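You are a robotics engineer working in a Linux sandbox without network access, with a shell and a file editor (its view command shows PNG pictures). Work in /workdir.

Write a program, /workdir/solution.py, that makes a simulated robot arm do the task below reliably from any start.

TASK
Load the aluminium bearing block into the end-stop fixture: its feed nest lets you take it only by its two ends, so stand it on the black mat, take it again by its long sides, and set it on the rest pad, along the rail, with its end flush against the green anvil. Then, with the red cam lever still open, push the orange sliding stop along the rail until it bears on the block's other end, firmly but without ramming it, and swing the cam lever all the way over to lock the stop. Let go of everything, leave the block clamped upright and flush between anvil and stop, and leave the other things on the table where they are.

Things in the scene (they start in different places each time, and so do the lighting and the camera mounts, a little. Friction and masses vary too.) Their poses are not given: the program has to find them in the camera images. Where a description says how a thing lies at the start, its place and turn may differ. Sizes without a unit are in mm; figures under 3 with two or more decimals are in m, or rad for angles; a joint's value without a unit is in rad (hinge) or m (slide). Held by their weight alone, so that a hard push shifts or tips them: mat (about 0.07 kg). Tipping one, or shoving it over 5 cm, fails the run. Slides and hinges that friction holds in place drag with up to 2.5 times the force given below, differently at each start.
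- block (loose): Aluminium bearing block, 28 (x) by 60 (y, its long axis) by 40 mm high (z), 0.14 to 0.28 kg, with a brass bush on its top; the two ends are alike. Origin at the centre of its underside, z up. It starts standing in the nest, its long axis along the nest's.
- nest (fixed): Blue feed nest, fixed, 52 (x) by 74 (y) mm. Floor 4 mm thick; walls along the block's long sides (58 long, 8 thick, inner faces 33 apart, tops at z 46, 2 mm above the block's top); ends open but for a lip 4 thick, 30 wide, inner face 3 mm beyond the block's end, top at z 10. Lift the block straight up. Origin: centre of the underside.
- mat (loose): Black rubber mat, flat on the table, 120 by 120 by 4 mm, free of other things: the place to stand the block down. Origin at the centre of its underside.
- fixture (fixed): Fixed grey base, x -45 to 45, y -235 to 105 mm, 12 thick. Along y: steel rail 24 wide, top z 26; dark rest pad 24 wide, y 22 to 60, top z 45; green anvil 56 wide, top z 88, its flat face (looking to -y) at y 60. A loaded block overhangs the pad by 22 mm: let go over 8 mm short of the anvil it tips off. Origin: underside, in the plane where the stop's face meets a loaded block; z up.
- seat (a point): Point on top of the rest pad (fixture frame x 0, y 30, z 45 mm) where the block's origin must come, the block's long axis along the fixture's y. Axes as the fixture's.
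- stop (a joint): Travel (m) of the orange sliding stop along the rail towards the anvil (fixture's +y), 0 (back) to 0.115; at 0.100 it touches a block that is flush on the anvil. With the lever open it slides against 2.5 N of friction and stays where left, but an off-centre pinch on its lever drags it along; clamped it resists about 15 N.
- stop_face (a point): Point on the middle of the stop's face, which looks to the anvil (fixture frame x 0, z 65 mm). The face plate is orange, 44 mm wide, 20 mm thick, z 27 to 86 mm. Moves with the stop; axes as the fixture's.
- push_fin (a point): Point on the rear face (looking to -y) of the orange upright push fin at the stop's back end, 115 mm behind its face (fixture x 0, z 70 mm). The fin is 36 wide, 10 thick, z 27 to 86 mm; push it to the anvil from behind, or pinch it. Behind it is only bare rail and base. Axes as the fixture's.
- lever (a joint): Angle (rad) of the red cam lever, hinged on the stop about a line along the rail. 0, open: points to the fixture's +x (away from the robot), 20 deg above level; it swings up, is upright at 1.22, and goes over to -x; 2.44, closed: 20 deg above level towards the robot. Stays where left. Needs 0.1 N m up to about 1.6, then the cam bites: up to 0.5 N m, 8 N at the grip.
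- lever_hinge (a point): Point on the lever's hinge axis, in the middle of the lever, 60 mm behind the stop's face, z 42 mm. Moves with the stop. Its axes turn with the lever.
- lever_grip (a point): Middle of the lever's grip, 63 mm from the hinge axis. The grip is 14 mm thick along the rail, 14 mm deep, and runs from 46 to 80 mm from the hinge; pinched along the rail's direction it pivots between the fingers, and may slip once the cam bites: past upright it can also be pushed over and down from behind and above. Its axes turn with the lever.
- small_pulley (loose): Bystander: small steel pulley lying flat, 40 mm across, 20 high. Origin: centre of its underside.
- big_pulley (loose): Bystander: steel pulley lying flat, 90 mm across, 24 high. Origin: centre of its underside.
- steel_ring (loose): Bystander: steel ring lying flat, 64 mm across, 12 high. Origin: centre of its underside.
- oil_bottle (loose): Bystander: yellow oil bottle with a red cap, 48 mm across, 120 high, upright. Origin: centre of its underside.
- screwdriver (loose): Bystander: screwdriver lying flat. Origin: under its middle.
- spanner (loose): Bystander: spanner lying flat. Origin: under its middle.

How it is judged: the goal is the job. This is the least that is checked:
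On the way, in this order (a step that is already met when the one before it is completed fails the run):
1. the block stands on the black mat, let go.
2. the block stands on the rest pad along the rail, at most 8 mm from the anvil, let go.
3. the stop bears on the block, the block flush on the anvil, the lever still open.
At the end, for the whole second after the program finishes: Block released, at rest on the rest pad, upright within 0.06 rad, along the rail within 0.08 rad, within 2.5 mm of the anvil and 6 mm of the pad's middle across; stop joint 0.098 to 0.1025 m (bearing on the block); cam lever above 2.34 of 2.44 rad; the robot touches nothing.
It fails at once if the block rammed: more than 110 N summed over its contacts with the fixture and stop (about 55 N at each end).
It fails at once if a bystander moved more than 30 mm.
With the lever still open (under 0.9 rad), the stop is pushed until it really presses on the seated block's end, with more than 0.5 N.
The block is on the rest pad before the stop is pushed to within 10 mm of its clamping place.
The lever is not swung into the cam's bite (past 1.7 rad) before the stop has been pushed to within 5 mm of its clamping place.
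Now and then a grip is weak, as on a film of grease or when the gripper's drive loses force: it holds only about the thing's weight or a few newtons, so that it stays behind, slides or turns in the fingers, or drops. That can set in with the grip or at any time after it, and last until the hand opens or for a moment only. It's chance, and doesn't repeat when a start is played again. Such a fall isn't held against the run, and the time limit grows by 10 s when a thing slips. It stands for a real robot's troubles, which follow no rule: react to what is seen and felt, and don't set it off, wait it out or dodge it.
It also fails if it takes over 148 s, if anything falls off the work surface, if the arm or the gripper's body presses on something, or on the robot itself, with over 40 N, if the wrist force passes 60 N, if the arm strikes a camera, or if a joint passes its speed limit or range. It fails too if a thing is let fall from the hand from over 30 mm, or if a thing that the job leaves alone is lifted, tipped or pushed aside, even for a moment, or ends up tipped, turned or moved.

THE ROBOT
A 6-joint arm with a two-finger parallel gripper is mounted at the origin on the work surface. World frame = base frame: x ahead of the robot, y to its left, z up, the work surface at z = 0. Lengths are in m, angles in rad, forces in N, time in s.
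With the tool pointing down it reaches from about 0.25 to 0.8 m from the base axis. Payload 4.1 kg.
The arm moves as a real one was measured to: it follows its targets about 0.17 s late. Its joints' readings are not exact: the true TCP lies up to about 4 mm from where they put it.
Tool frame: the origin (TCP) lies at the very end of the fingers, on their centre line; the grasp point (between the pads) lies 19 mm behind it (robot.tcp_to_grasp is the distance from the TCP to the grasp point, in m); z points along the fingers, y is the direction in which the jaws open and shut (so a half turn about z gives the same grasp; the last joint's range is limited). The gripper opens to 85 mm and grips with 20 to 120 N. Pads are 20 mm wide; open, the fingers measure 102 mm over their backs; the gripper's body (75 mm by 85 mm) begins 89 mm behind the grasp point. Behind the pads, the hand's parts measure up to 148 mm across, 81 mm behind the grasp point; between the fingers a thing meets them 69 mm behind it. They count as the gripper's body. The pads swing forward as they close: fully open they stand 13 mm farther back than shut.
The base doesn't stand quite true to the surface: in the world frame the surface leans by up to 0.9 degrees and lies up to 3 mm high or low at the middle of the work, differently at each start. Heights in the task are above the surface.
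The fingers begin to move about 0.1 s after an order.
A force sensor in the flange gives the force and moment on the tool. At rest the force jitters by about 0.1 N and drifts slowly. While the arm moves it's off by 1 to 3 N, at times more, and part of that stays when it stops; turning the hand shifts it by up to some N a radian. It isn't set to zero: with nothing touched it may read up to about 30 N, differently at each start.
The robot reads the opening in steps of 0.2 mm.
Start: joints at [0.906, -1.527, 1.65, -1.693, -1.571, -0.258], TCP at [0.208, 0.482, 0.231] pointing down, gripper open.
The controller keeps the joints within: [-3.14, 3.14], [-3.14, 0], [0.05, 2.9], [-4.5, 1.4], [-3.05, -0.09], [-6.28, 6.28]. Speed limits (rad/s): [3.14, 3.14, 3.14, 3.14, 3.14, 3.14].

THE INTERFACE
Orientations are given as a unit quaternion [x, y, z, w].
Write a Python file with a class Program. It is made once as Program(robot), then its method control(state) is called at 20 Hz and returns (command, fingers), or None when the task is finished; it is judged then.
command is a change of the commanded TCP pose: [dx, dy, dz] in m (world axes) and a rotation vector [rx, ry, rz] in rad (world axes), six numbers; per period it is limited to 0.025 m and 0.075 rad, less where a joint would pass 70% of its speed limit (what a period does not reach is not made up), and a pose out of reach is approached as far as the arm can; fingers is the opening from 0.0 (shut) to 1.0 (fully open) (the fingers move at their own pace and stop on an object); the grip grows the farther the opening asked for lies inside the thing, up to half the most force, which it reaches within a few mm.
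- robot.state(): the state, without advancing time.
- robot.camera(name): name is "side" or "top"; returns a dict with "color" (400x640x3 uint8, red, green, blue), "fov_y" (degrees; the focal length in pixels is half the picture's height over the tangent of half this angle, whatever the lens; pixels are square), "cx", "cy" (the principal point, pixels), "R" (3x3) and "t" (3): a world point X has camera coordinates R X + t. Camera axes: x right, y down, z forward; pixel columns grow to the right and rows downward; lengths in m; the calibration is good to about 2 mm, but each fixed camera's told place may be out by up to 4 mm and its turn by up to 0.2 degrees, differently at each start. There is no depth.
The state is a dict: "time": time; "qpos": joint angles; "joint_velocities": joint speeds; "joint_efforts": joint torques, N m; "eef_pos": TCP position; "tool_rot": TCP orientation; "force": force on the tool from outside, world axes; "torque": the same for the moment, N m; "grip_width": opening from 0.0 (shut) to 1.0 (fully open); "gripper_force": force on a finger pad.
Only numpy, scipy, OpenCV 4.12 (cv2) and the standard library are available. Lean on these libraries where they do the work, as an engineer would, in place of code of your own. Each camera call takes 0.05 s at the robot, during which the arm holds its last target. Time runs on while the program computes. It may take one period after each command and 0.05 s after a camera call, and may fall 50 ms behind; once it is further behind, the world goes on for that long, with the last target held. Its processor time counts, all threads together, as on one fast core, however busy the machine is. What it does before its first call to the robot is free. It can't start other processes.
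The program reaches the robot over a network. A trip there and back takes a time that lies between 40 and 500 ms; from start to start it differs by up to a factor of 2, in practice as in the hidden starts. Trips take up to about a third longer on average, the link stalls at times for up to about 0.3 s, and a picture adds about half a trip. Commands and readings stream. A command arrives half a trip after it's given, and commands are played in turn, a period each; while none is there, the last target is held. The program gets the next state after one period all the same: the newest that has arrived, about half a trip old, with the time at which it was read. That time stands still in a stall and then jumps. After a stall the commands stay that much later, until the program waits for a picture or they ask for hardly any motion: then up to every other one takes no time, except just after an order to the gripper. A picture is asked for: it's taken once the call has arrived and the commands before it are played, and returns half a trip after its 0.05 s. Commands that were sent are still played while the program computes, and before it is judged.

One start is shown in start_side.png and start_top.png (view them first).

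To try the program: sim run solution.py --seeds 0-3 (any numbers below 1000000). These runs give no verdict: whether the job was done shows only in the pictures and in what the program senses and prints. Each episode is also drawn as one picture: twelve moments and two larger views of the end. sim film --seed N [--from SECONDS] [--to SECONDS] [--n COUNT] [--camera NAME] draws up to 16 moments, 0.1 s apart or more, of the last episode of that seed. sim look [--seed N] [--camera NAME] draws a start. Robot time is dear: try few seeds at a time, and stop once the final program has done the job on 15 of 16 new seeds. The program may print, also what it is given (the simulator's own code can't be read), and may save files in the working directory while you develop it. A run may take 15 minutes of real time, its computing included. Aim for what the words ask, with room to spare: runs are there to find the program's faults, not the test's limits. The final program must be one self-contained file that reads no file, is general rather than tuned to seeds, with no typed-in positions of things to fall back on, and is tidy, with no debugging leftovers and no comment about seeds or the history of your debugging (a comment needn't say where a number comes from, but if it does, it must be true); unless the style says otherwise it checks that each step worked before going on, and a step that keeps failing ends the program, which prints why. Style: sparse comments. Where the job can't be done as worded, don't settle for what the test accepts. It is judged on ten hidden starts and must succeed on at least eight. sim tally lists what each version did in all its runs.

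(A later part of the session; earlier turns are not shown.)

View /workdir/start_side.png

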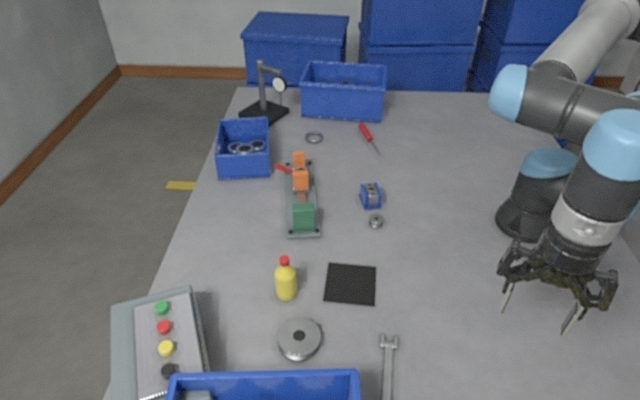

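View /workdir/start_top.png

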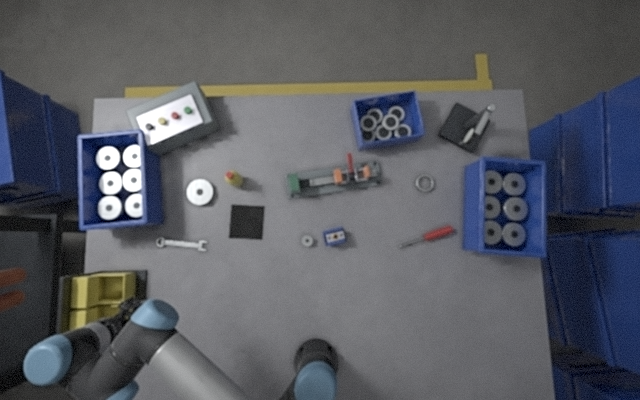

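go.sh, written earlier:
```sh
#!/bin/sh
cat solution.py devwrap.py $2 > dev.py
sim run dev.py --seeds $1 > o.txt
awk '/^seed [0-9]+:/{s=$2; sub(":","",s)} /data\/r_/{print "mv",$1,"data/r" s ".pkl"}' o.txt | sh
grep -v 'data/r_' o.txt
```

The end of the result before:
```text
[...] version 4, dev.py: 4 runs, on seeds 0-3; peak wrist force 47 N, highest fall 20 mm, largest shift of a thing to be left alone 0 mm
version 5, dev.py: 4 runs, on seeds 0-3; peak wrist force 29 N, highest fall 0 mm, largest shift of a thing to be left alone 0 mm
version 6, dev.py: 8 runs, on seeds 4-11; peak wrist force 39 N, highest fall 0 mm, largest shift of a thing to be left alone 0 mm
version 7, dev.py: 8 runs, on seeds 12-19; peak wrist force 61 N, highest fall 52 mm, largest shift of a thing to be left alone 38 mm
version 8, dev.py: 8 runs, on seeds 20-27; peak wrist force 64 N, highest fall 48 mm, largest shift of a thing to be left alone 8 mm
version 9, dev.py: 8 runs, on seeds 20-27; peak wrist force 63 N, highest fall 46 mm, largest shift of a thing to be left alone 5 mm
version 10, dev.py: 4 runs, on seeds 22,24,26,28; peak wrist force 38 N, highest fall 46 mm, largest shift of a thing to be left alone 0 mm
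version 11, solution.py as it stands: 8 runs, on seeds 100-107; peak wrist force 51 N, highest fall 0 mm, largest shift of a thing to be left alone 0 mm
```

```bash
cd /workdir && sed -n 355,785p solution.py
```

View /workdir/pics/film_68_107.png

```text
def shows_bush(view, face):
    """Tells the block's top from its long side, whose one plain hole also resembles the pattern."""
    grey, warmth = cv2.split(view.plan(face, (10, 26), MM) @ GREY_AND_HUE[:, :2])
    brass = warmth[FROM_BUSH < 9].mean() - np.median(warmth[FROM_BUSH > 13])
    holes = 1 - grey[FROM_HOLE < 3].mean() / np.median(grey[(FROM_BUSH > 13) & (FROM_HOLE > 6)])
    return brass + holes > 0.07


def spot_top_face(view, near, turns, reach):
    """Correlation and pose of the best match of the block's top, in one of the turns, within reach (mm) of near."""
    best = -1, None
    for R in turns:
        frame = Pose(R, near)
        image = view.plan(frame, (10 + reach, 26 + reach), MM) @ GREY_AND_HUE[:, :2] * np.float32((1, 2))
        image[..., 0] = np.minimum(image[..., 0], 1.05 * np.percentile(image[..., 0], 95))  # glints
        _, score, _, (j, i) = cv2.minMaxLoc(cv2.matchTemplate(image, TOP_FACE, cv2.TM_CCOEFF_NORMED))
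        if score > best[0]:
            best = score, Pose(R, point(frame, i - reach, j - reach, 0))
    return best


def yawed(R, angles):
    return [turn(UP * a) @ R for a in angles]


class Scene:
    """What the cameras show, in a frame that both agree on and in which the table lies at z = 0."""

    def __init__(self, views):
        self.first = self.views = views
        self.marks = []
        self.in_doubt = False  # whether the block was last found fallen against the nest or the fixture
        top = views[0]
        self.lever = 0
        self.fixture, (self.travel,) = self.survey(
            lambda p: fixture_boxes(*p, self.lever), spot_fixture(top), [MM], ("anvil", "stop"), 0.07)
        loaded = NEST + placed(BLOCK, EYE, np.array(IN_NEST) * MM)
        self.nest, _ = self.survey(lambda p: loaded, spot_nest(top), [], ("nest",), 0.5)
        self.mat, _ = self.survey(lambda p: MAT, spot_mat(top), [], ("mat",), 1)
        self.bottles = spot_bottles(top, self.fixture)
        self.read_lever()

    def survey(self, boxes, start, steps, focus, grey_weight):
        """Fits a thing in each view, and notes how far each camera sees it from the agreed place."""
        def model(p):
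            return placed(boxes(p[3:]), *on_table(*p[:3]))

        steps = [MM, MM, 0.01, *steps]
        top = fit(self.views[:1], model, start, steps, focus, grey_weight)
        side = fit(self.views[1:], model, top, steps, focus, grey_weight)
        if np.linalg.norm((side - top)[:2]) > 0.025 or abs(side[2] - top[2]) > 0.15:
            side = top
        p = top.copy()
        p[:3] += (side - top)[:3] * (0.5, 0, 0.5)  # the side camera confuses y with height
        self.marks.append((p[:2], [at_height(q - p, 0) for q in (top, side)]))
        return on_table(*p[:3]), p[3:]

    def near(self, p, views=None):
        """The views, brought to agree around a point."""
        weights = [1 / (np.linalg.norm(place - p[:2]) + 0.02) ** 3 for place, _ in self.marks]
        offsets = np.average([offsets for _, offsets in self.marks], axis=0, weights=weights)
        return [view.shifted(offset) for view, offset in zip(views or self.views, offsets)]

    def fixed_boxes(self):
        return (placed(fixture_boxes(self.travel, self.lever), *self.fixture)
                + placed(NEST, *self.nest) + placed(MAT, *self.mat))

    def read_travel(self):
        top, _ = self.near(self.fixture.p)
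        self.travel, = fit([top], lambda p: placed(fixture_boxes(p[0], self.lever), *self.fixture),
                           [self.travel], [MM], ("stop",), 0.05, 2)

    def read_lever(self):
        _, side = self.near(self.fixture.p)
        angles = np.arange(-0.1, LOCKED + 0.1, 0.03)
        rays = np.array([np.outer(np.arange(35, 78, 4) * MM, lever_turn(a)[:, 0]) for a in angles])
        r, g, b = cv2.split(side.sample((rays + hinge_at(self.travel)) @ self.fixture.R.T + self.fixture.p))
        reddest = angles[np.mean(np.minimum(r - g - 1.5 * np.abs(g - b), 0.5), axis=1).argmax()]
        self.lever, = fit([side], lambda p: placed(fixture_boxes(self.travel, p[0]), *self.fixture),
                          [reddest], [0.02], ("lever",), 0.2, 2)

    def boxes_around(self, p):
        return [b for b in self.fixed_boxes() if clearance(p[None], [b]) < 0.06]

    def cluttered(self, pose, half):
        """Whether the first picture shows more than bare table or mat in a patch (half sizes in mm)."""
        grey = cv2.GaussianBlur(self.near(pose.p, self.first)[0].plan(pose, half).mean(2), (0, 0), 1)
        return np.ptp(grey) > 0.17

    def held_block(self, side, centre):
        """Where the side camera sees a block that is held along the rail, close to centre; else None."""
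        _, side = self.near(centre, [side, side])
        score, face = spot_top_face(side, centre + UP * 0.02, [self.fixture.R], 14)
        if score < 0.42:
            return None
        p = fit([side], lambda p: placed(BLOCK, face.R, at_height(p, centre[2])), face.p[:2],
                [MM, MM], ("bush", "hole"), 1, 2)
        return at_height(p, centre[2])

    def find_block(self, likely, track):
        """Looks for the block in the likely poses, then along the track that it was carried."""
        self.in_doubt = False
        for guess in likely:
            block = upright(guess) and self.standing_block(guess)
            if block:
                return block
        return self.stray_block(track)

    def standing_block(self, guess):
        """The block's pose if it stands close to the guess, else None."""
        top, side = self.near(guess.p)
        score, face = spot_top_face(top, guess.p + UP * 0.02, yawed(guess.R, np.arange(-0.4, 0.41, 0.1)), 18)
        if score < 0.6 or not shows_bush(top, face):
            return None
        around = self.boxes_around(guess.p)

        def boxes(x, y, yaw):
            return around + placed(BLOCK, turn(UP * yaw), np.array([x, y, guess.p[2]]))

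        rough = [*face.p[:2], heading(face.R[:, 0])]
        x, y, yaw = fit([top], lambda p: boxes(*p), rough, [MM, MM, 0.02], ("block",), 1, 2)
        score, face = spot_top_face(side, at_height([x, y], face.p[2]), [turn(UP * yaw)], 28)
        if score > 0.55:
            if np.hypot(*(face.p[:2] - (x, y))) > 14 * MM:  # it stands at another height
                return None
            x = (x + fit([side], lambda p: boxes(*p, yaw), face.p[:2], [MM, MM], ("bush", "hole"), 1, 2)[0]) / 2
        block = Pose(turn(UP * yaw), np.array([x, y, guess.p[2]]))
        rest, footing = at_rest(block, [b for b in around if b.corners[1, 2] < block.p[2] - 0.018])
        return block if footing > -3 and rest.p[2] > block.p[2] - 5 * MM else None

    def newcomers(self, track):
        """Points near the track where something bright and of the block's size has turned up, the plainest first."""
        now, before = (views[0].work_area(0.04).mean(2) for views in (self.views, self.first))
        ground = cv2.medianBlur(np.uint8(np.clip(now, 0, 2.5) * 100), 51) / 100
        gain = cv2.GaussianBlur(np.minimum(now - before, now - ground).clip(-0.02, 0.5), (0, 0), 5)
        places = work_point(np.moveaxis(np.indices(gain.shape), 0, -1))
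        away, _ = KDTree(np.array(track)[:, :2]).query(places[::5, ::5])
        gain *= np.exp(-(cv2.resize(away, gain.shape[::-1]) / 0.17) ** 2) * (places[..., 0] > PARK_X + 0.05)
        peaks = (gain == cv2.dilate(gain, np.ones((35, 35)))) & (gain > 0.015)
        return [at_height(p, 0.04) for p in places[peaks][np.argsort(-gain[peaks])[:3]]]

    def sight_stray(self, track):
        """A point on the line of sight to a dropped block's uppermost face, and its turn if that is the top."""
        spots = self.newcomers(track)
        for p in spots + [at_height(p, 0.05) for p in track[:0:-10]]:
            top, before = self.near(p)[0], self.near(p, self.first)[0]
            score, face = spot_top_face(top, p, yawed(EYE, np.arange(0, np.pi, 0.2)), 35)
            if score > 0.62 and spot_top_face(before, face.p, [face.R], 4)[0] < 0.5:
                return face.p, face.R if shows_bush(top, face) else None
        if not spots:
            raise Failure("the block is not to be seen")
        return spots[0], None

    def stray_block(self, track):
        """Finds a dropped block, on whichever face it lies."""
        spot, bush_up = self.sight_stray(track)
        shape = TIPPED_BLOCK if bush_up is None else BLOCK
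        views, around = self.near(spot), self.boxes_around(spot)
        ground = [b for b in around if b.part != "lever"]
        self.in_doubt = clearance(spot[None], [b for b in ground if b.part != "mat"]) < 0.04
        region = placed([box("region", (-36, 36), (-36, 36), (-25, 25))], EYE, spot)

        def resting(R):
            """The block at rest with the middle of its uppermost face on the line of sight."""
            k = np.abs(R[2]).argmax()
            rim, ray, p = R[:, k] * np.sign(R[2, k]) * BLOCK_SIZE[k] / 2, spot - views[0].eye, spot
            for _ in range(2):
                pose, _ = at_rest(Pose(R, p), ground)
                p = spot + ray * (pose.p[2] + rim[2] - spot[2]) / ray[2] - rim
            return Pose(R, p)

        def error(pose):
            boxes = around + placed(shape, *pose)
            return sum(np.sum(np.log1p(Match(v, boxes, region, 1).miss(boxes) ** 2 / 0.01)) for v in views)

        def refined(pose):
            def moved(p):
                return Pose(turn(UP * p[2]) @ pose.R, pose.p + at_height(p, 0))
            p = fit(views[:1], lambda p: around + placed(shape, *moved(p)), [0, 0, 0], [MM, MM, 0.03], ("block",), 1, 2)
            return at_rest(moved(p), ground)[0]

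        if bush_up is None:
            rests = (turn(EYE[0] * np.pi / 2), turn(EYE[1] * np.pi / 2), turn(EYE[1] * np.pi))
            guesses = [min(map(resting, yawed(R, np.arange(0, np.pi, 0.25))), key=error) for R in rests]
        else:
            guesses = [resting(bush_up)]
        block = min(map(refined, guesses), key=error)
        if self.in_doubt:
            level = [axis for axis in block.R.T if abs(axis[2]) < 0.5]
            angles = np.r_[-0.7:-0.15:0.1, 0.2:0.75:0.1]
            tilted = [resting(turn(axis * a) @ block.R) for axis in level for a in angles]
            steady = [pose for pose in tilted if at_rest(pose, ground)[1] > 5]
            if at_rest(block, ground)[1] > -3:
                steady.append(block)
            block = min(steady, key=error, default=block)
        return self.with_bush(block) if bush_up is None and abs(block.R[2, 2]) < 0.7 else block

    def with_bush(self, block):
        """A tipped block's pose, turned about if need be: its top is the face with the bush, or else the hidden one."""
        def evidence(R):
            middle, total = block.p + R[:, 2] * 0.02, 0
            for view in self.near(block.p):
                if unit(view.eye - middle) @ R[:, 2] > 0.3:
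                    score, face = spot_top_face(view, middle, [R], 7)
                    total += score - 0.5 if shows_bush(view, face) else -0.2
            return total

        return Pose(max(block.R, block.R * (-1, 1, -1), key=evidence), block.p)


# ---------------------------------------------------------------- motion

FULL_OPEN = 85 * MM
FINGER_WIDTH, FINGER_THICKNESS = 20 * MM, 7.5 * MM
GRIP_RATE = 12.5 / MM  # N of grip per m by which the opening asked for lies inside the thing


def tool_frame(jaws, back=UP):
    """The tool's orientation with the jaws along one direction and the wrist towards another."""
    y = unit(jaws - (jaws @ back) * back)
    return np.column_stack([np.cross(y, -back), y, -back])


def pad_setback(opening):
    """How far the finger tips stand behind the TCP."""
    return np.interp(opening / MM, [20, 40, 60, 85], [0, 1.5, 5, 13]) * MM


def opening_for(size, force):
    return size + 0.2 * MM - force / GRIP_RATE


class Arm:
    """Motions as generators: each yield ends a period, with p, R and opening as its targets."""

    def __init__(self, state):
        self.state = state
        self.p = np.array(state["eef_pos"])
        self.R = Rotation.from_quat(state["tool_rot"]).as_matrix()
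        self.opening = FULL_OPEN
        self.holding = None
        self.empty_readings = 0
        self.track = []  # where the hand has been during the last grip

    @property
    def width(self):
        return self.state["grip_width"] * FULL_OPEN

    def step(self):
        yield
        if self.holding:
            self.track.append(self.state["eef_pos"])
        empty = self.holding and self.state["gripper_force"] < 1 and self.width < self.holding - 0.7 * MM
        self.empty_readings = self.empty_readings + 1 if empty else 0
        if self.empty_readings > 2:
            raise Setback("the grip was lost")

    def wait(self, seconds):
        for _ in range(round(seconds / PERIOD)):
            yield from self.step()

    def pause(self, seconds):
        """Waits until the readings are that much newer."""
        end = self.state["time"] + seconds
        while self.state["time"] < end:
            yield from self.step()

    def settle(self):
        """Waits until the arm is seen at its target, or held up short of it; returns the force at rest."""
        start = self.state["time"]
        while self.state["time"] < start + 3.5:
            slack = 8 * MM if self.state["time"] > start + 1.2 else 0.7 * MM
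            still = np.abs(self.state["joint_velocities"]).max() < 0.01
            if still and np.linalg.norm(self.state["eef_pos"] - self.p) < slack:
                break
            yield from self.step()
        if np.linalg.norm(self.state["eef_pos"] - self.p) > 0.03:
            raise Failure("the arm did not get where it was sent")
        forces = []
        for _ in range(3):
            yield from self.step()
            forces.append(self.state["force"])
        return np.mean(forces, axis=0)

    def turning_cost(self, R):
        """Less for an orientation that is nearer and winds the wrist up less."""
        spin = Rotation.from_matrix(R @ self.R.T).as_rotvec()
        wound = abs(self.state["qpos"][5] - spin[2])
        return np.linalg.norm(spin) + 0.35 * wound + max(wound - 3.5, 0)

    def handier(self, R):
        return min(R, R * (-1, -1, 1), key=self.turning_cost)

    def move(self, p, R=None, speed=0.45, acceleration=2.0):
        start, first = self.p, self.R
        spin = np.zeros(3) if R is None else Rotation.from_matrix(R @ first.T).as_rotvec()
        if abs(spin[2]) > 0.3 > np.hypot(*spin[:2]) and abs(self.state["qpos"][5] - spin[2]) > 5:
            spin -= 2 * np.pi * unit(spin)  # the other way round, to stay within the last joint's range
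        distance = np.linalg.norm(p - start)
        sweep = np.linalg.norm(spin * (1.6, 1.6, 1))
        seconds = max(1.5 * distance / speed, np.sqrt(6 * distance / acceleration), 1.5 * sweep / 1.35,
                      1.5 * (sweep + abs(heading(p) - heading(start))) / 1.8)
        for u in np.linspace(0, 1, int(seconds / PERIOD) + 2)[1:]:
            u = u * u * (3 - 2 * u)
            self.p, self.R = start + (p - start) * u, turn(spin * u) @ first
            yield from self.step()

    def follow(self, path, speed):
        for p in resampled([self.p, *path], speed * PERIOD)[1:]:
            self.p = p
            yield from self.step()

    def probe(self, target, zero, force, lead, speed):
        """Moves towards target; tells whether it was resisted by force, or held up, on the way.

        The target is never more than lead ahead of the last reading, which bounds the force however late that is.
        """
        direction = unit(target - self.p)
        best, since = np.inf, self.state["time"]
        while (zero - self.state["force"]) @ direction < force:
            left, seen_left = (target - self.p) @ direction, (target - self.state["eef_pos"]) @ direction
            if seen_left < 0.4 * MM:
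                return False
            if seen_left < best - 0.3 * MM:
                best, since = seen_left, self.state["time"]
            if self.state["time"] > since + 1.6:
                break
            self.p = self.p + direction * np.clip(min(left, lead - seen_left + left), 0, speed * PERIOD)
            yield from self.step()
        return True

    def fingers(self, opening, speed=0.15):
        while abs(opening - self.opening) > 1e-9:
            self.opening += np.clip(opening - self.opening, -speed * PERIOD, speed * PERIOD)
            yield from self.step()

    def grip(self, size, force):
        """Closes gently on a thing of this size and checks that it is held."""
        yield from self.fingers(opening_for(size, force), 0.03)
        end = self.state["time"] + 2
        while self.state["gripper_force"] < 0.6 * force and self.state["time"] < end:
            yield from self.step()
        yield from self.pause(0.2)
        if self.state["gripper_force"] < 0.4 * force or abs(self.width - size) > 6 * MM:
            raise Setback("the fingers got no firm hold")
        self.holding, self.track = size, []

    def release(self, opening):
        self.holding, opening = None, min(opening, FULL_OPEN)
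        yield from self.fingers(min(self.opening + 4 * MM, opening), 0.03)
        yield from self.fingers(opening)
        yield from self.wait(0.25)


def resampled(path, spacing):
    path = np.array(path)
    lengths = np.r_[0, np.cumsum(np.linalg.norm(np.diff(path, axis=0), axis=1))]
    marks = np.linspace(0, lengths[-1], int(lengths[-1] / spacing) + 2)
    return np.column_stack([np.interp(marks, lengths, column) for column in path.T])


# ---------------------------------------------------------------- the job

TRAVEL_HEIGHT = 0.15
CARRY_HEIGHT = 0.070  # of the block's underside
FIRM_GRIP, LIGHT_GRIP = 45, 9  # N; a light grip lets the block slide before a contact gets hard


def wrist_is_free(tcp, back):
    """Whether a leaning hand keeps its wrist off the arm's base and the bins at the table's ends."""
    x, y, _ = tcp + 0.28 * back
    return x > 0.31 and abs(y) < 0.46


class Program:
    def __init__(self, robot):
        self.robot = robot
        self.arm = self.scene = self.steps = None
        self.took_back = False
        self.bias = np.zeros(3)  # the arm's coordinates less the scene's

    def control(self, state):
        if self.arm is None:
            self.arm, self.steps = Arm(state), self.job()
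        arm = self.arm
        arm.state, p, R = state, arm.p, arm.R
        try:
            next(self.steps)
        except StopIteration:
            return None
        return np.r_[arm.p - p, Rotation.from_matrix(arm.R @ R.T).as_rotvec()], arm.opening / FULL_OPEN

    def job(self):
        try:
            self.scene = Scene(self.pictures())
            block = yield from self.load_block()
            block = yield from self.clamp(block)
            x, y, _ = within(self.scene.fixture, block.p) - ON_PAD
            print(f"clamped: block seen {x:+.1f} mm across and {y:+.1f} mm along from its seat, "
                  f"stop at {self.scene.travel:.4f} m, lever at {self.scene.lever:.2f} rad")
        except Failure as failure:
            print(f"stopped: {failure}")

    def pictures(self):
        return [View(self.robot.camera(name)) for name in ("top", "side")]

    def look(self):
        """Draws the arm out of the cameras' way and takes fresh pictures."""
        arm = self.arm
        yield from arm.move(at_height(arm.p, max(arm.p[2], TRAVEL_HEIGHT)))
        if arm.R[2, 2] > -0.999:
            yield from arm.move(arm.p, tool_frame(arm.R[:, 1]))
        yield from arm.move(np.array([PARK_X, np.clip(arm.p[1], -0.3, 0.3), 0.18]))
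        self.scene.views = self.pictures()

    def attempt(self, step):
        """Runs a step; on a setback lets go, and returns None."""
        try:
            return (yield from step)
        except Setback as setback:
            print(f"setback at {self.arm.state['time']:.0f} s: {setback}")
            arm = self.arm
            yield from arm.release(max(arm.width, arm.opening) + 14 * MM)

    def calibrate(self, direction, offset):
        """Takes in that the arm's coordinates exceed the scene's by offset along one direction."""
        if abs(offset @ direction) < 14 * MM:
            self.bias = self.bias + direction * ((offset - self.bias) @ direction)

    # -------- the block
```

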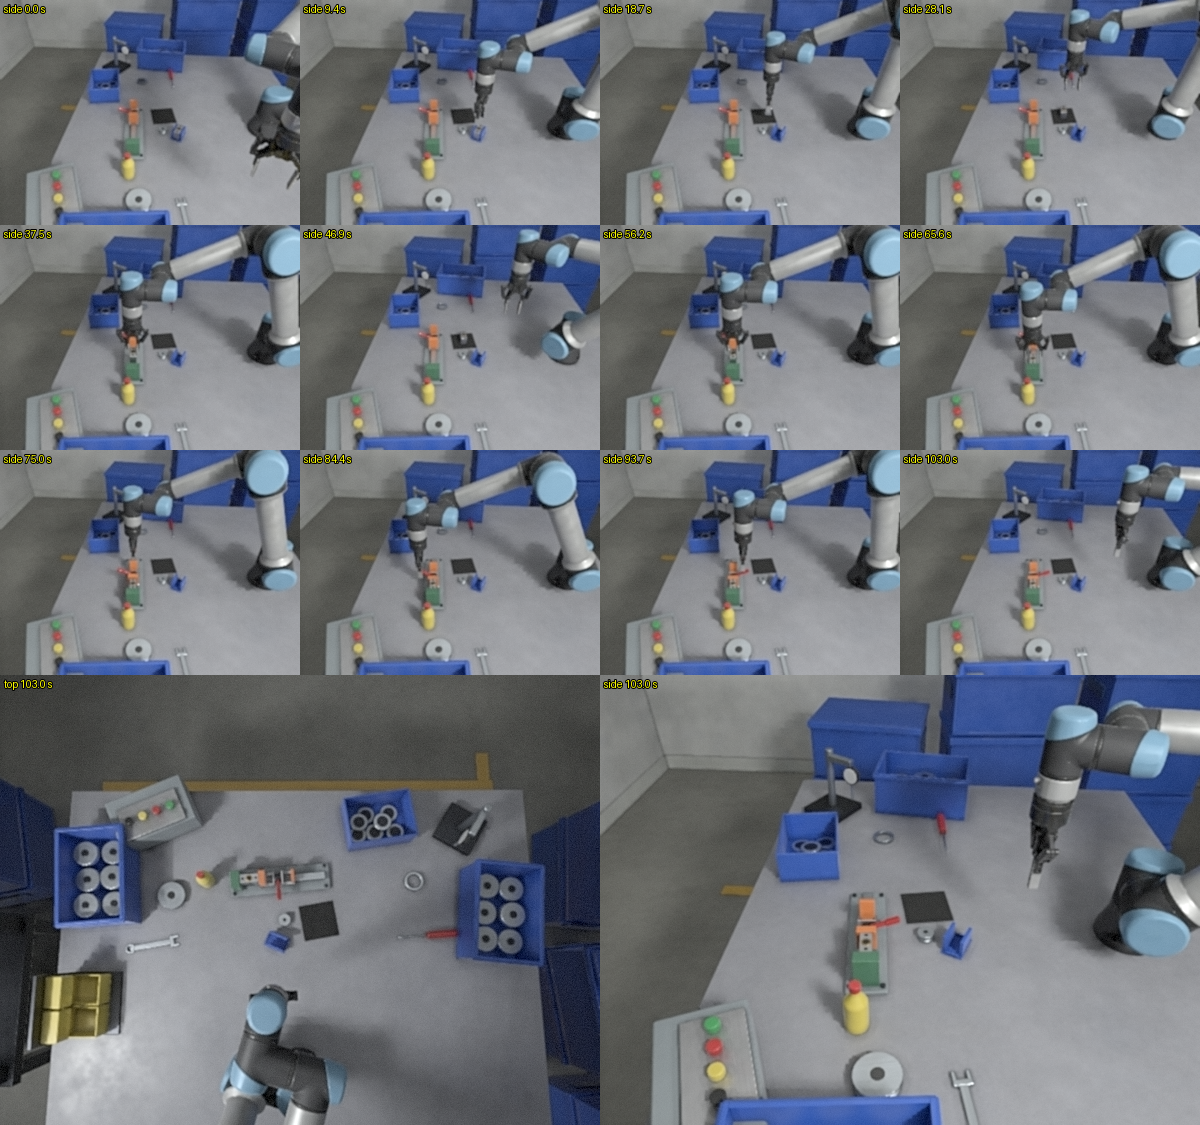

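```bash
cd /workdir && ./go.sh 100,107; cat t7.py | head -30
```

```text
seed 100: ran (70.65 s, 0.72 s of it while the program computed)
  peaks (forces smoothed over 0.04 s; joint_speed as a share of its limit): {'wrist_N': 50.78, 'joint_speed': 0.5}
  printed:
      0.0 read_lever 50.3 0.220
      7.6 grip 57.5 47.5
     13.5 probe (True, array([424.6,  19.2,  20.3]))
     15.4 read_travel 50.2
     15.4 find_block [425.1  14.1  24. ] fix [-157.5 -100.7   24. ] yaw 0.022 up [0. 0. 1.]
     15.4 calibrate [-0.4  5.   0. ]
     22.4 grip 25.5 44.4
     26.1 held_block [-1.2 25.  90. ]
     26.1 calibrate [0.8 5.1 0. ]
     30.3 probe (True, array([572.7, 163.1,  72.2]))
     34.4 probe (True, array([572.7, 162.9,  61.9]))
     36.5 read_travel 50.4
     36.5 find_block [573. 157.  65.] fix [ 0.9 30.5 65. ] yaw 0.027 up [0. 0. 1.]
     36.5 calibrate [-0.1  5.   0. ]
     36.5 read_lever 50.4 0.223
     47.5 probe (True, array([583.7,  11.6,  68. ]))
     49.1 push_stop [  0.  -58.6  42. ]
     52.4 grip 13.3 11.0
     66.2 probe (True, array([531.7,  69.8,  71.7]))
     67.7 find_block [573. 157.  65.] fix [ 0.9 30.5 65. ] yaw 0.013 up [0. 0. 1.]
     67.7 read_lever 100.0 2.433
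     67.7 read_travel 101.0
    clamped: block seen +0.9 mm across and +0.5 mm along from its seat, stop at 0.1010 m, lever at 2.43 rad
seed 107: ran (93.56 s, 1.04 s of it while the program computed)
  peaks (forces smoothed over 0.04 s; joint_speed as a share of its limit): {'wrist_N': 29.98, 'joint_speed': 0.5}
  printed:
      0.0 read_lever 5.4 -0.165
      7.7 grip 57.5 46.1
     14.0 probe (True, array([486.2, -73.5,  18.2]))
     16.0 read_travel 5.3
     16.0 find_block [484.9 -77.7  24. ] fix [-151.3 -187.5   24. ] yaw 0.016 up [0. 0. 1.]
     16.0 calibrate [-0.4  4.1 -0. ]
     23.2 grip 25.5 44.2
     27.3 held_block None
    the block is not seen to hang straight: back to the mat
     35.3 probe (True, array([485.7, -69.4,  21.5]))
     37.4 read_travel 5.3
     37.4 find_block [485.5 -73.2  24. ] fix [-150.2 -183.    24. ] yaw 0.019 up [0. 0. 1.]
     43.5 grip 25.5 44.4
     47.5 held_block None
     51.6 probe (True, array([616.1, 157.5,  72.2]))
     55.2 probe (True, array([616.2, 157.3,  64.6]))
     57.5 read_travel 5.4
     57.5 stray_block STRAY
     57.5 find_block [616.4 152.2  65. ] fix [-0.3 30.3 65. ] yaw 0.032 up [0. 0. 1.]
     57.5 calibrate [-0.   4.1 -0. ]
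     57.5 read_lever 5.4 -0.172
     69.5 probe (True, array([629.7,   6. ,  67.9]))
     71.0 push_stop [  0. -59.  42.]
     74.5 grip 13.5 16.0
     88.8 probe (True, array([577.6,  63.5,  71.9]))
     90.4 stray_block STRAY
     90.4 find_block [608.2 146.9 106. ] fix [ -8.9  25.7 106. ] yaw 0.024 up [0. 0. 1.]
     90.4 read_lever 100.0 2.725
     90.4 read_travel 100.7
    stopped: the block has left its seat
seed 100 drawn, picture: /workdir/pics/film_70_100.png
seed 107 drawn, picture: /workdir/pics/film_70_107.png
2 run
import pickle,sys
from solution import *
np.set_printoptions(precision=2,suppress=True,linewidth=200)
def load(s):
    d=pickle.load(open(f'data/r{s}.pkl','rb')); sh=d['shots']; pairs=[];held=[];i=0
    while i<len(sh):
        if sh[i][0]=='top': pairs.append([View(sh[i][2]),View(sh[i+1][2])]); i+=2
        else: held.append(View(sh[i][2])); i+=1
    return d,pairs,held
def crop(v,p,w,size=330):
    u=v.project(p).astype(int); return (cv2.resize(v.rgb[u[1]-w:u[1]+w,u[0]-w:u[0]+w],(size,size),interpolation=cv2.INTER_CUBIC)*130).clip(0,255).astype('u1')
if __name__=='__main__':
    rows=[]
    for s in map(int,sys.argv[1:]):
        d,P,H=load(s); S=Scene(P[0]); m=point(S.mat,0,0,44); f=point(S.fixture,0,30,85)
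        rows.append(np.hstack([crop(P[1][0],m,25),crop(P[1][1],m,30),crop(H[0],f,35),crop(P[-2][0],f,25),crop(P[-1][0],f,30),crop(P[-1][1],f-np.array([0,.04,0]),45)]))
        S.views=P[1]; print(s,'mat',[spot_top_face(v,m,yawed(S.fixture.R,[-.1,0,.1]),12)[0] for v in S.near(m)])
        for k in(-2,-1):
            S.views=P[k]; r=[spot_top_face(v,f,[S.fixture.R],12) for v in S.near(f)]; print('   pad',[(round(a,2),within(S.fixture,b.p)) for a,b in r])
        r=spot_top_face(S.near(f,[H[0]]*2)[1],f+np.array([0,-.007,.025]),[S.fixture.R],14); print('   held',r[0],within(S.fixture,r[1].p))
    cv2.imwrite('pics/o.png',np.vstack(rows)[...,::-1])
```

```bash
cd /workdir && python3 t7.py 107 100; python3 - <<'E'
from t7 import *
d,P,H=load(107); S=Scene(P[0]); print([(m[0]*1e3,np.array(m[1])*1e3) for m in S.marks]); print(S.fixture)
d=pickle.load(open('data/r100.pkl','rb'))
f=np.array([s['force'] for s,_,_ in d['log']]); t=np.array([s['time'] for s,_,_ in d['log']])
n=np.linalg.norm(f-f[0],axis=1); print(t[n.argmax()],n.max())
E
```

View /workdir/pics/o.png

```text
107 mat [0.8101541996002197, 0.793555498123169]
   pad [(0.83, array([ 1., 30., 85.])), (0.23, array([12., 18., 85.]))]
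   pad [(0.8, array([ 1., 31., 85.])), (0.15, array([ 1., 18., 85.]))]
   held 0.11488237977027893 [ -0.61   9.03 110.  ]
100 mat [0.8396710753440857, 0.8762016296386719]
   pad [(0.87, array([ 2., 31., 85.])), (0.86, array([ 1., 31., 85.]))]
   pad [(0.83, array([ 2., 31., 85.])), (0.84, array([ 1., 31., 85.]))]
   held 0.6859437227249146 [ -0.53  25.02 110.  ]
[(array([619.31, 122.14]), array([[ -1.45,   0.  ,   0.  ],
       [  1.45, -14.56,   0.  ]])), (array([414.71,  65.96]), array([[-0.21,  0.  ,  0.  ],
       [ 0.21,  5.27,  0.  ]])), (array([486.11, -73.52]), array([[-0.78,  0.  ,  0.  ],
       [ 0.78,  7.14,  0.  ]]))]
Pose(R=array([[ 1.  , -0.09,  0.  ],
       [ 0.09,  1.  ,  0.  ],
       [ 0.  ,  0.  ,  1.  ]]), p=array([0.62, 0.12, 0.  ]))
7.3833 51.068280173024384
```

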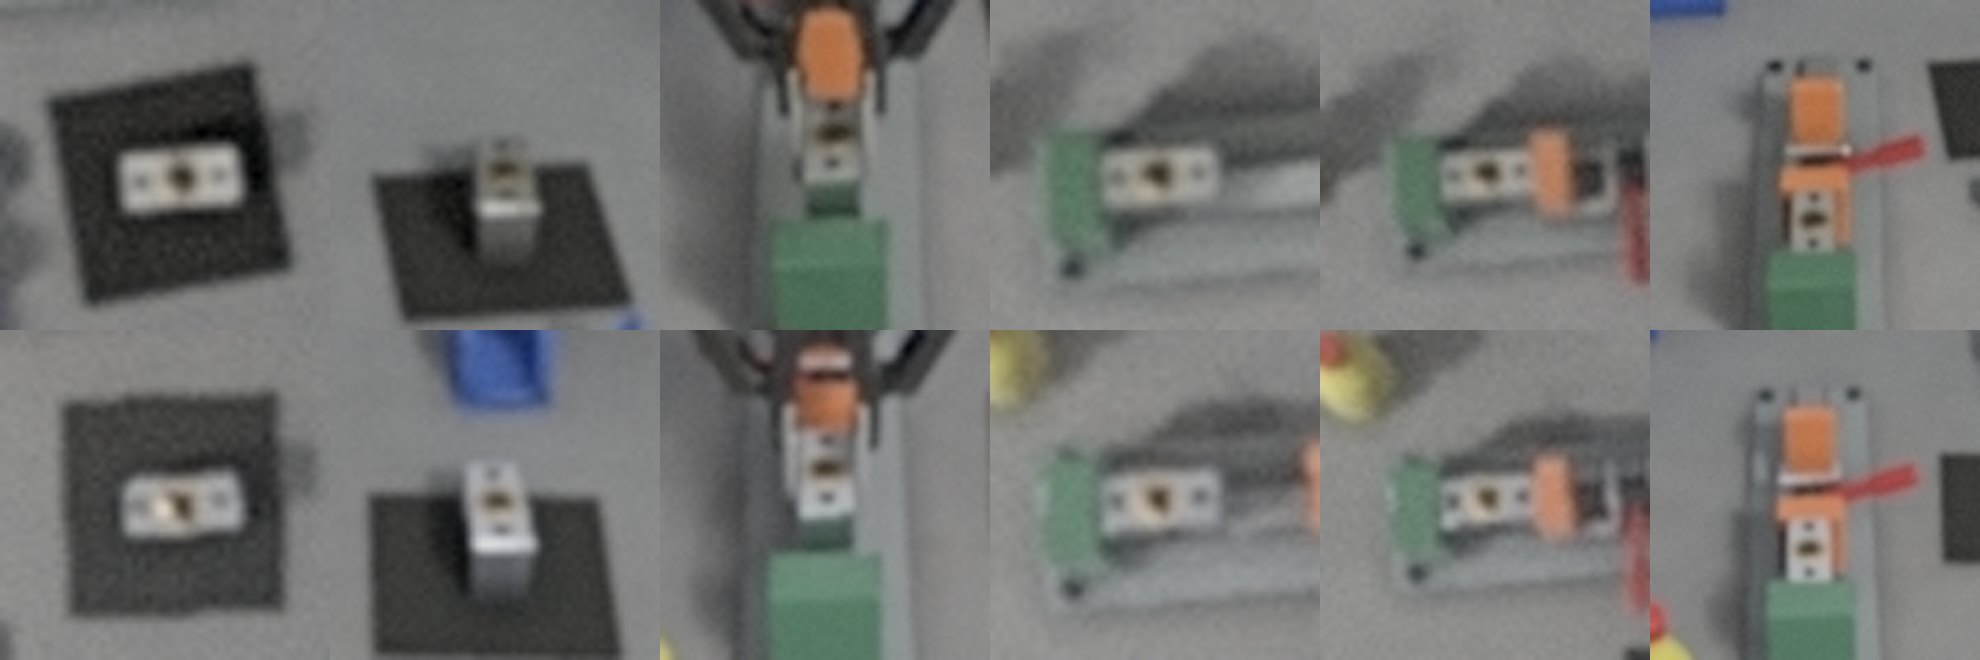

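```bash
cd /workdir && python3 lg.py data/r100.pkl 6.3 9.5 2; ls data | head -80; cat > t20.py <<'E'
from t7 import *
import glob,re
for fn in sorted(glob.glob('data/r[0-9]*.pkl'),key=lambda f:int(re.findall(r'\d+',f)[0])):
    s=int(re.findall(r'\d+',fn)[0])
    try: d,P,H=load(s)
    except Exception as e: print(s,e); continue
    S=Scene(P[0]); print(s,[((m[1][1]-m[1][0])*1e3)[:2] for m in S.marks],'%.1f %.2f'%(S.travel*1e3,S.lever))
E
python3 t20.py
```

```text
6.37 [ 416.6 -149.7   17.0] [0.0 0.0 0.0] [0.0 0.0 0.0] [0.0 0.0 0.0] cmd 68.5 w 85.0 F 0.0
6.48 [ 416.6 -149.7   17.0] [0.0 0.0 0.0] [ 0.3  0.0 -0.1] [-0.1 -0.2 -0.0] cmd 65.5 w 83.0 F 0.0
6.58 [ 416.6 -149.7   17.0] [-0.0  0.0  0.0] [-0.0  0.3  0.0] [-0.1 -0.0 -0.0] cmd 62.5 w 80.6 F 0.0
6.67 [ 416.6 -149.7   17.0] [0.0 0.0 0.0] [0.0 0.1 0.2] [-0.1  0.0 -0.1] cmd 59.5 w 77.6 F 0.0
6.76 [ 416.6 -149.7   17.0] [-0.0  0.0  0.0] [-0.0 -0.1 -0.1] [-0.0 -0.0 -0.1] cmd 56.6 w 74.6 F 0.0
6.87 [ 416.6 -149.7   17.0] [-0.0  0.0  0.0] [0.1 0.1 0.1] [ 0.0  0.0 -0.1] cmd 56.6 w 71.6 F 0.0
6.97 [ 416.6 -149.7   17.0] [0.0 0.0 0.0] [0.2 0.6 0.7] [ 1.7  0.3 -0.0] cmd 56.6 w 68.6 F 0.3
7.04 [ 416.6 -149.7   17.0] [0.0 0.1 0.0] [ 0.1 -0.3 -0.2] [-0.6  0.1 -0.1] cmd 56.6 w 66.1 F 0.0
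7.18 [ 416.6 -149.7   17.0] [ 0.1  0.9 -0.0] [-3.3 15.7 16.1] [51.2 10.8  0.9] cmd 56.6 w 62.1 F 8.2
7.26 [ 416.6 -149.7   17.0] [0.2 1.8 0.0] [-6.2 22.5 23.4] [72.5 18.7  1.5] cmd 56.6 w 59.9 F 11.8
7.38 [ 416.6 -149.7   17.0] [0.3 2.0 0.5] [-12.9  27.2  39.1] [85.9 38.6  0.3] cmd 56.6 w 57.5 F 47.4
7.44 [ 416.6 -149.7   17.0] [0.3 2.0 0.5] [-12.7  26.6  38.4] [85.2 37.8  0.1] cmd 56.6 w 57.5 F 47.5
7.58 [ 416.4 -148.3   17.0] [0.4 0.7 0.5] [-12.7  27.0  38.3] [84.9 37.7  0.2] cmd 56.6 w 57.5 F 47.5
7.68 [ 416.3 -147.0   17.7] [ 0.6 -0.7 -0.1] [-12.7  26.6  38.1] [85.0 37.6  0.3] cmd 56.6 w 57.5 F 47.5
7.78 [ 416.3 -147.0   22.4] [ 0.6 -0.7 -4.9] [-12.7  26.7  38.6] [85.1 37.7  0.2] cmd 56.6 w 57.5 F 47.5
7.88 [ 416.3 -147.0   30.8] [  0.4  -1.1 -13.8] [ 0.5 13.9  1.2] [43.0 -1.0  0.4] cmd 56.6 w 57.9 F 42.2
7.98 [ 416.3 -147.0   41.4] [  0.1  -1.2 -24.8] [-0.2 12.7  1.4] [39.7  1.8  0.4] cmd 56.6 w 59.1 F 14.2
8.08 [ 416.3 -147.0   52.9] [  0.1  -1.1 -36.4] [-0.3 12.4  1.0] [38.9  1.7  0.4] cmd 56.6 w 59.1 F 14.2
8.19 [ 416.3 -147.0   64.1] [ -0.1  -0.6 -47.5] [ 0.1  5.2 -1.6] [16.5  0.8  0.3] cmd 56.6 w 59.1 F 13.7
8.28 [ 416.3 -147.0   73.8] [ -0.1  -0.3 -56.3] [ 0.3  0.9 -1.8] [3.6 0.2 0.1] cmd 56.6 w 59.1 F 13.4
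8.36 [ 416.3 -147.0   80.5] [ -0.1  -0.1 -60.8] [ 0.3 -0.6 -2.1] [-0.4  0.0 -0.1] cmd 56.6 w 59.1 F 12.6
8.43 [ 416.3 -147.0   83.0] [ -0.2   0.0 -59.9] [ 0.4 -0.3 -4.0] [-0.0  0.2 -0.0] cmd 56.6 w 57.5 F 43.2
8.53 [ 416.5 -142.3   83.0] [ -0.4  -4.6 -51.6] [ 0.7  0.0 -3.1] [-0.1 -0.0 -0.1] cmd 56.6 w 57.3 F 44.0
8.68 [ 417.2 -129.7   83.0] [ -0.9 -17.3 -36.1] [ 0.4  0.3 -3.1] [-0.0 -0.0 -0.1] cmd 56.6 w 57.3 F 44.0
8.77 [ 418.1 -111.1   83.0] [ -1.8 -35.9 -27.0] [ 0.7 -0.2 -3.4] [-0.0  0.0 -0.0] cmd 56.6 w 57.3 F 44.0
8.83 [419.3 -88.5  83.0] [ -2.9 -58.5 -19.9] [-0.2 -0.4 -3.5] [-0.0 -0.0  0.0] cmd 56.6 w 57.3 F 44.0
8.98 [420.5 -63.9  83.0] [ -4.1 -83.1  -7.2] [ 0.1  0.1 -2.3] [-0.1  0.0 -0.2] cmd 56.6 w 57.3 F 44.0
9.07 [421.7 -39.3  83.0] [  -5.4 -107.5   -3.2] [ 0.0 -0.5 -2.2] [-0.6  0.1 -0.1] cmd 56.6 w 57.3 F 44.0
9.18 [422.9 -16.7  83.0] [  -6.4 -126.6   -1.0] [ 0.1 -1.0 -2.7] [-1.6  0.2 -0.1] cmd 56.6 w 57.3 F 44.0
9.28 [423.8   1.9  83.0] [  -6.9 -136.0   -0.4] [ 0.0 -1.6 -3.1] [-1.6  0.3 -0.0] cmd 56.6 w 57.3 F 44.0
9.39 [424.4  14.5  83.0] [  -6.5 -132.0   -0.2] [ 0.2 -0.8 -2.6] [-1.4  0.1  0.0] cmd 56.6 w 57.3 F 44.0
9.48 [424.7  19.2  83.0] [  -5.7 -118.3   -0.2] [ 0.2 -1.0 -2.1] [-0.9  0.0 -0.1] cmd 56.6 w 57.3 F 44.0
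e2.pkl
e3.pkl
r0.pkl
r1.pkl
r10.pkl
r100.pkl
r107.pkl
r11.pkl
r12.pkl
r14.pkl
r15.pkl
r17.pkl
r19.pkl
r2.pkl
r20.pkl
r21.pkl
r22.pkl
r23.pkl
r24.pkl
r25.pkl
r26.pkl
r27.pkl
r28.pkl
r3.pkl
r4.pkl
r5.pkl
r6.pkl
r7.pkl
r8.pkl
r9.pkl
s0.pkl
s1.pkl
s10.pkl
s11.pkl
s12.pkl
s13.pkl
s2.pkl
s3.pkl
s4.pkl
s5.pkl
s6.pkl
s7.pkl
s8.pkl
s9.pkl
0 [array([-5.93, -1.41]), array([-4.38,  2.91]), array([-5.19, -0.09])] 44.3 0.28
1 [array([ 4.36, -3.84]), array([ 3.26, -6.73]), array([ 4.61, -3.16])] 14.2 0.02
2 [array([-0.64,  0.91]), array([0.87, 7.83]), array([0.44, 6.43])] 24.1 0.25
3 [array([-1.05,  0.45]), array([-0.35,  5.68]), array([-0.69,  7.03])] 9.7 0.07
4 [array([-1.17, -4.98]), array([-1.32, -7.5 ]), array([-1.45, -3.43])] 16.5 0.18
5 [array([0.44, 1.05]), array([2.07, 7.24]), array([0.25, 3.49])] 24.2 0.24
6 [array([0.13, 0.8 ]), array([ 0.5 , -0.22]), array([-0.6 ,  1.91])] 28.6 0.14
7 [array([-0.03,  1.19]), array([-0.46,  1.91]), array([0.38, 9.85])] 46.4 0.20
8 [array([-1.93, -2.47]), array([-0.78, -4.84]), array([-1.6 ,  0.53])] 1.1 0.27
9 [array([-3.46,  9.78]), array([-2.33, 10.04]), array([ 0.21, 11.36])] 41.3 0.29
10 [array([-2.12,  4.1 ]), array([-0.95,  6.57]), array([-3.1 ,  3.48])] 41.1 0.30
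11 [array([8.1, 0.7]), array([9.01, 2.49]), array([8.71, 4.41])] 43.3 0.08
12 [array([ 3.58, -3.62]), array([ 3.08, -6.42]), array([ 2.63, -0.59])] 47.3 0.08
14 [array([ 3.94, -4.03]), array([4.79, 0.63]), array([4.78, 0.2 ])] 8.1 0.29
15 [array([-2.82,  1.79]), array([-0.9 ,  4.31]), array([-1.56, 11.46])] 15.4 0.12
17 [array([ 4.66, -9.15]), array([ 5.68, -6.09]), array([ 5.16, -6.65])] 31.2 0.18
19 [array([-1.86,  0.4 ]), array([0.43, 4.17]), array([-1.08,  2.1 ])] 44.5 0.27
20 [array([4.63, 0.33]), array([3.51, 1.28]), array([4.34, 0.11])] 30.8 0.28
21 [array([-8.29, -2.35]), array([-6.15, -3.48]), array([-6.33, -2.36])] 8.0 0.18
22 [array([-0.51,  2.37]), array([-1.29,  2.58]), array([0.13, 3.41])] 2.5 0.25
23 [array([-0.87, -2.17]), array([-1.33, -0.36]), array([ 2.2 , -3.12])] 35.9 0.11
24 [array([  4.71, -14.18]), array([ 6.14, -8.  ]), array([ 4.81, -8.84])] 11.4 0.04
25 [array([2.43, 1.45]), array([-0.93, -3.26]), array([1.92, 3.24])] 48.0 0.22
26 [array([6.87, 4.04]), array([7.16, 4.62]), array([8.84, 5.77])] 43.1 0.17
27 [array([-3.99, -0.52]), array([-3.83,  3.23]), array([-2.6 ,  4.57])] 45.9 0.14
28 [array([ 2.06, -5.66]), array([ 0.76, -2.43]), array([2.81, 0.2 ])] 25.8 0.31
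100 [array([2.86, 8.18]), array([3.26, 6.7 ]), array([3.41, 8.88])] 50.3 0.22
107 [array([  2.91, -14.56]), array([0.43, 5.27]), array([1.56, 7.14])] 5.4 -0.17
```

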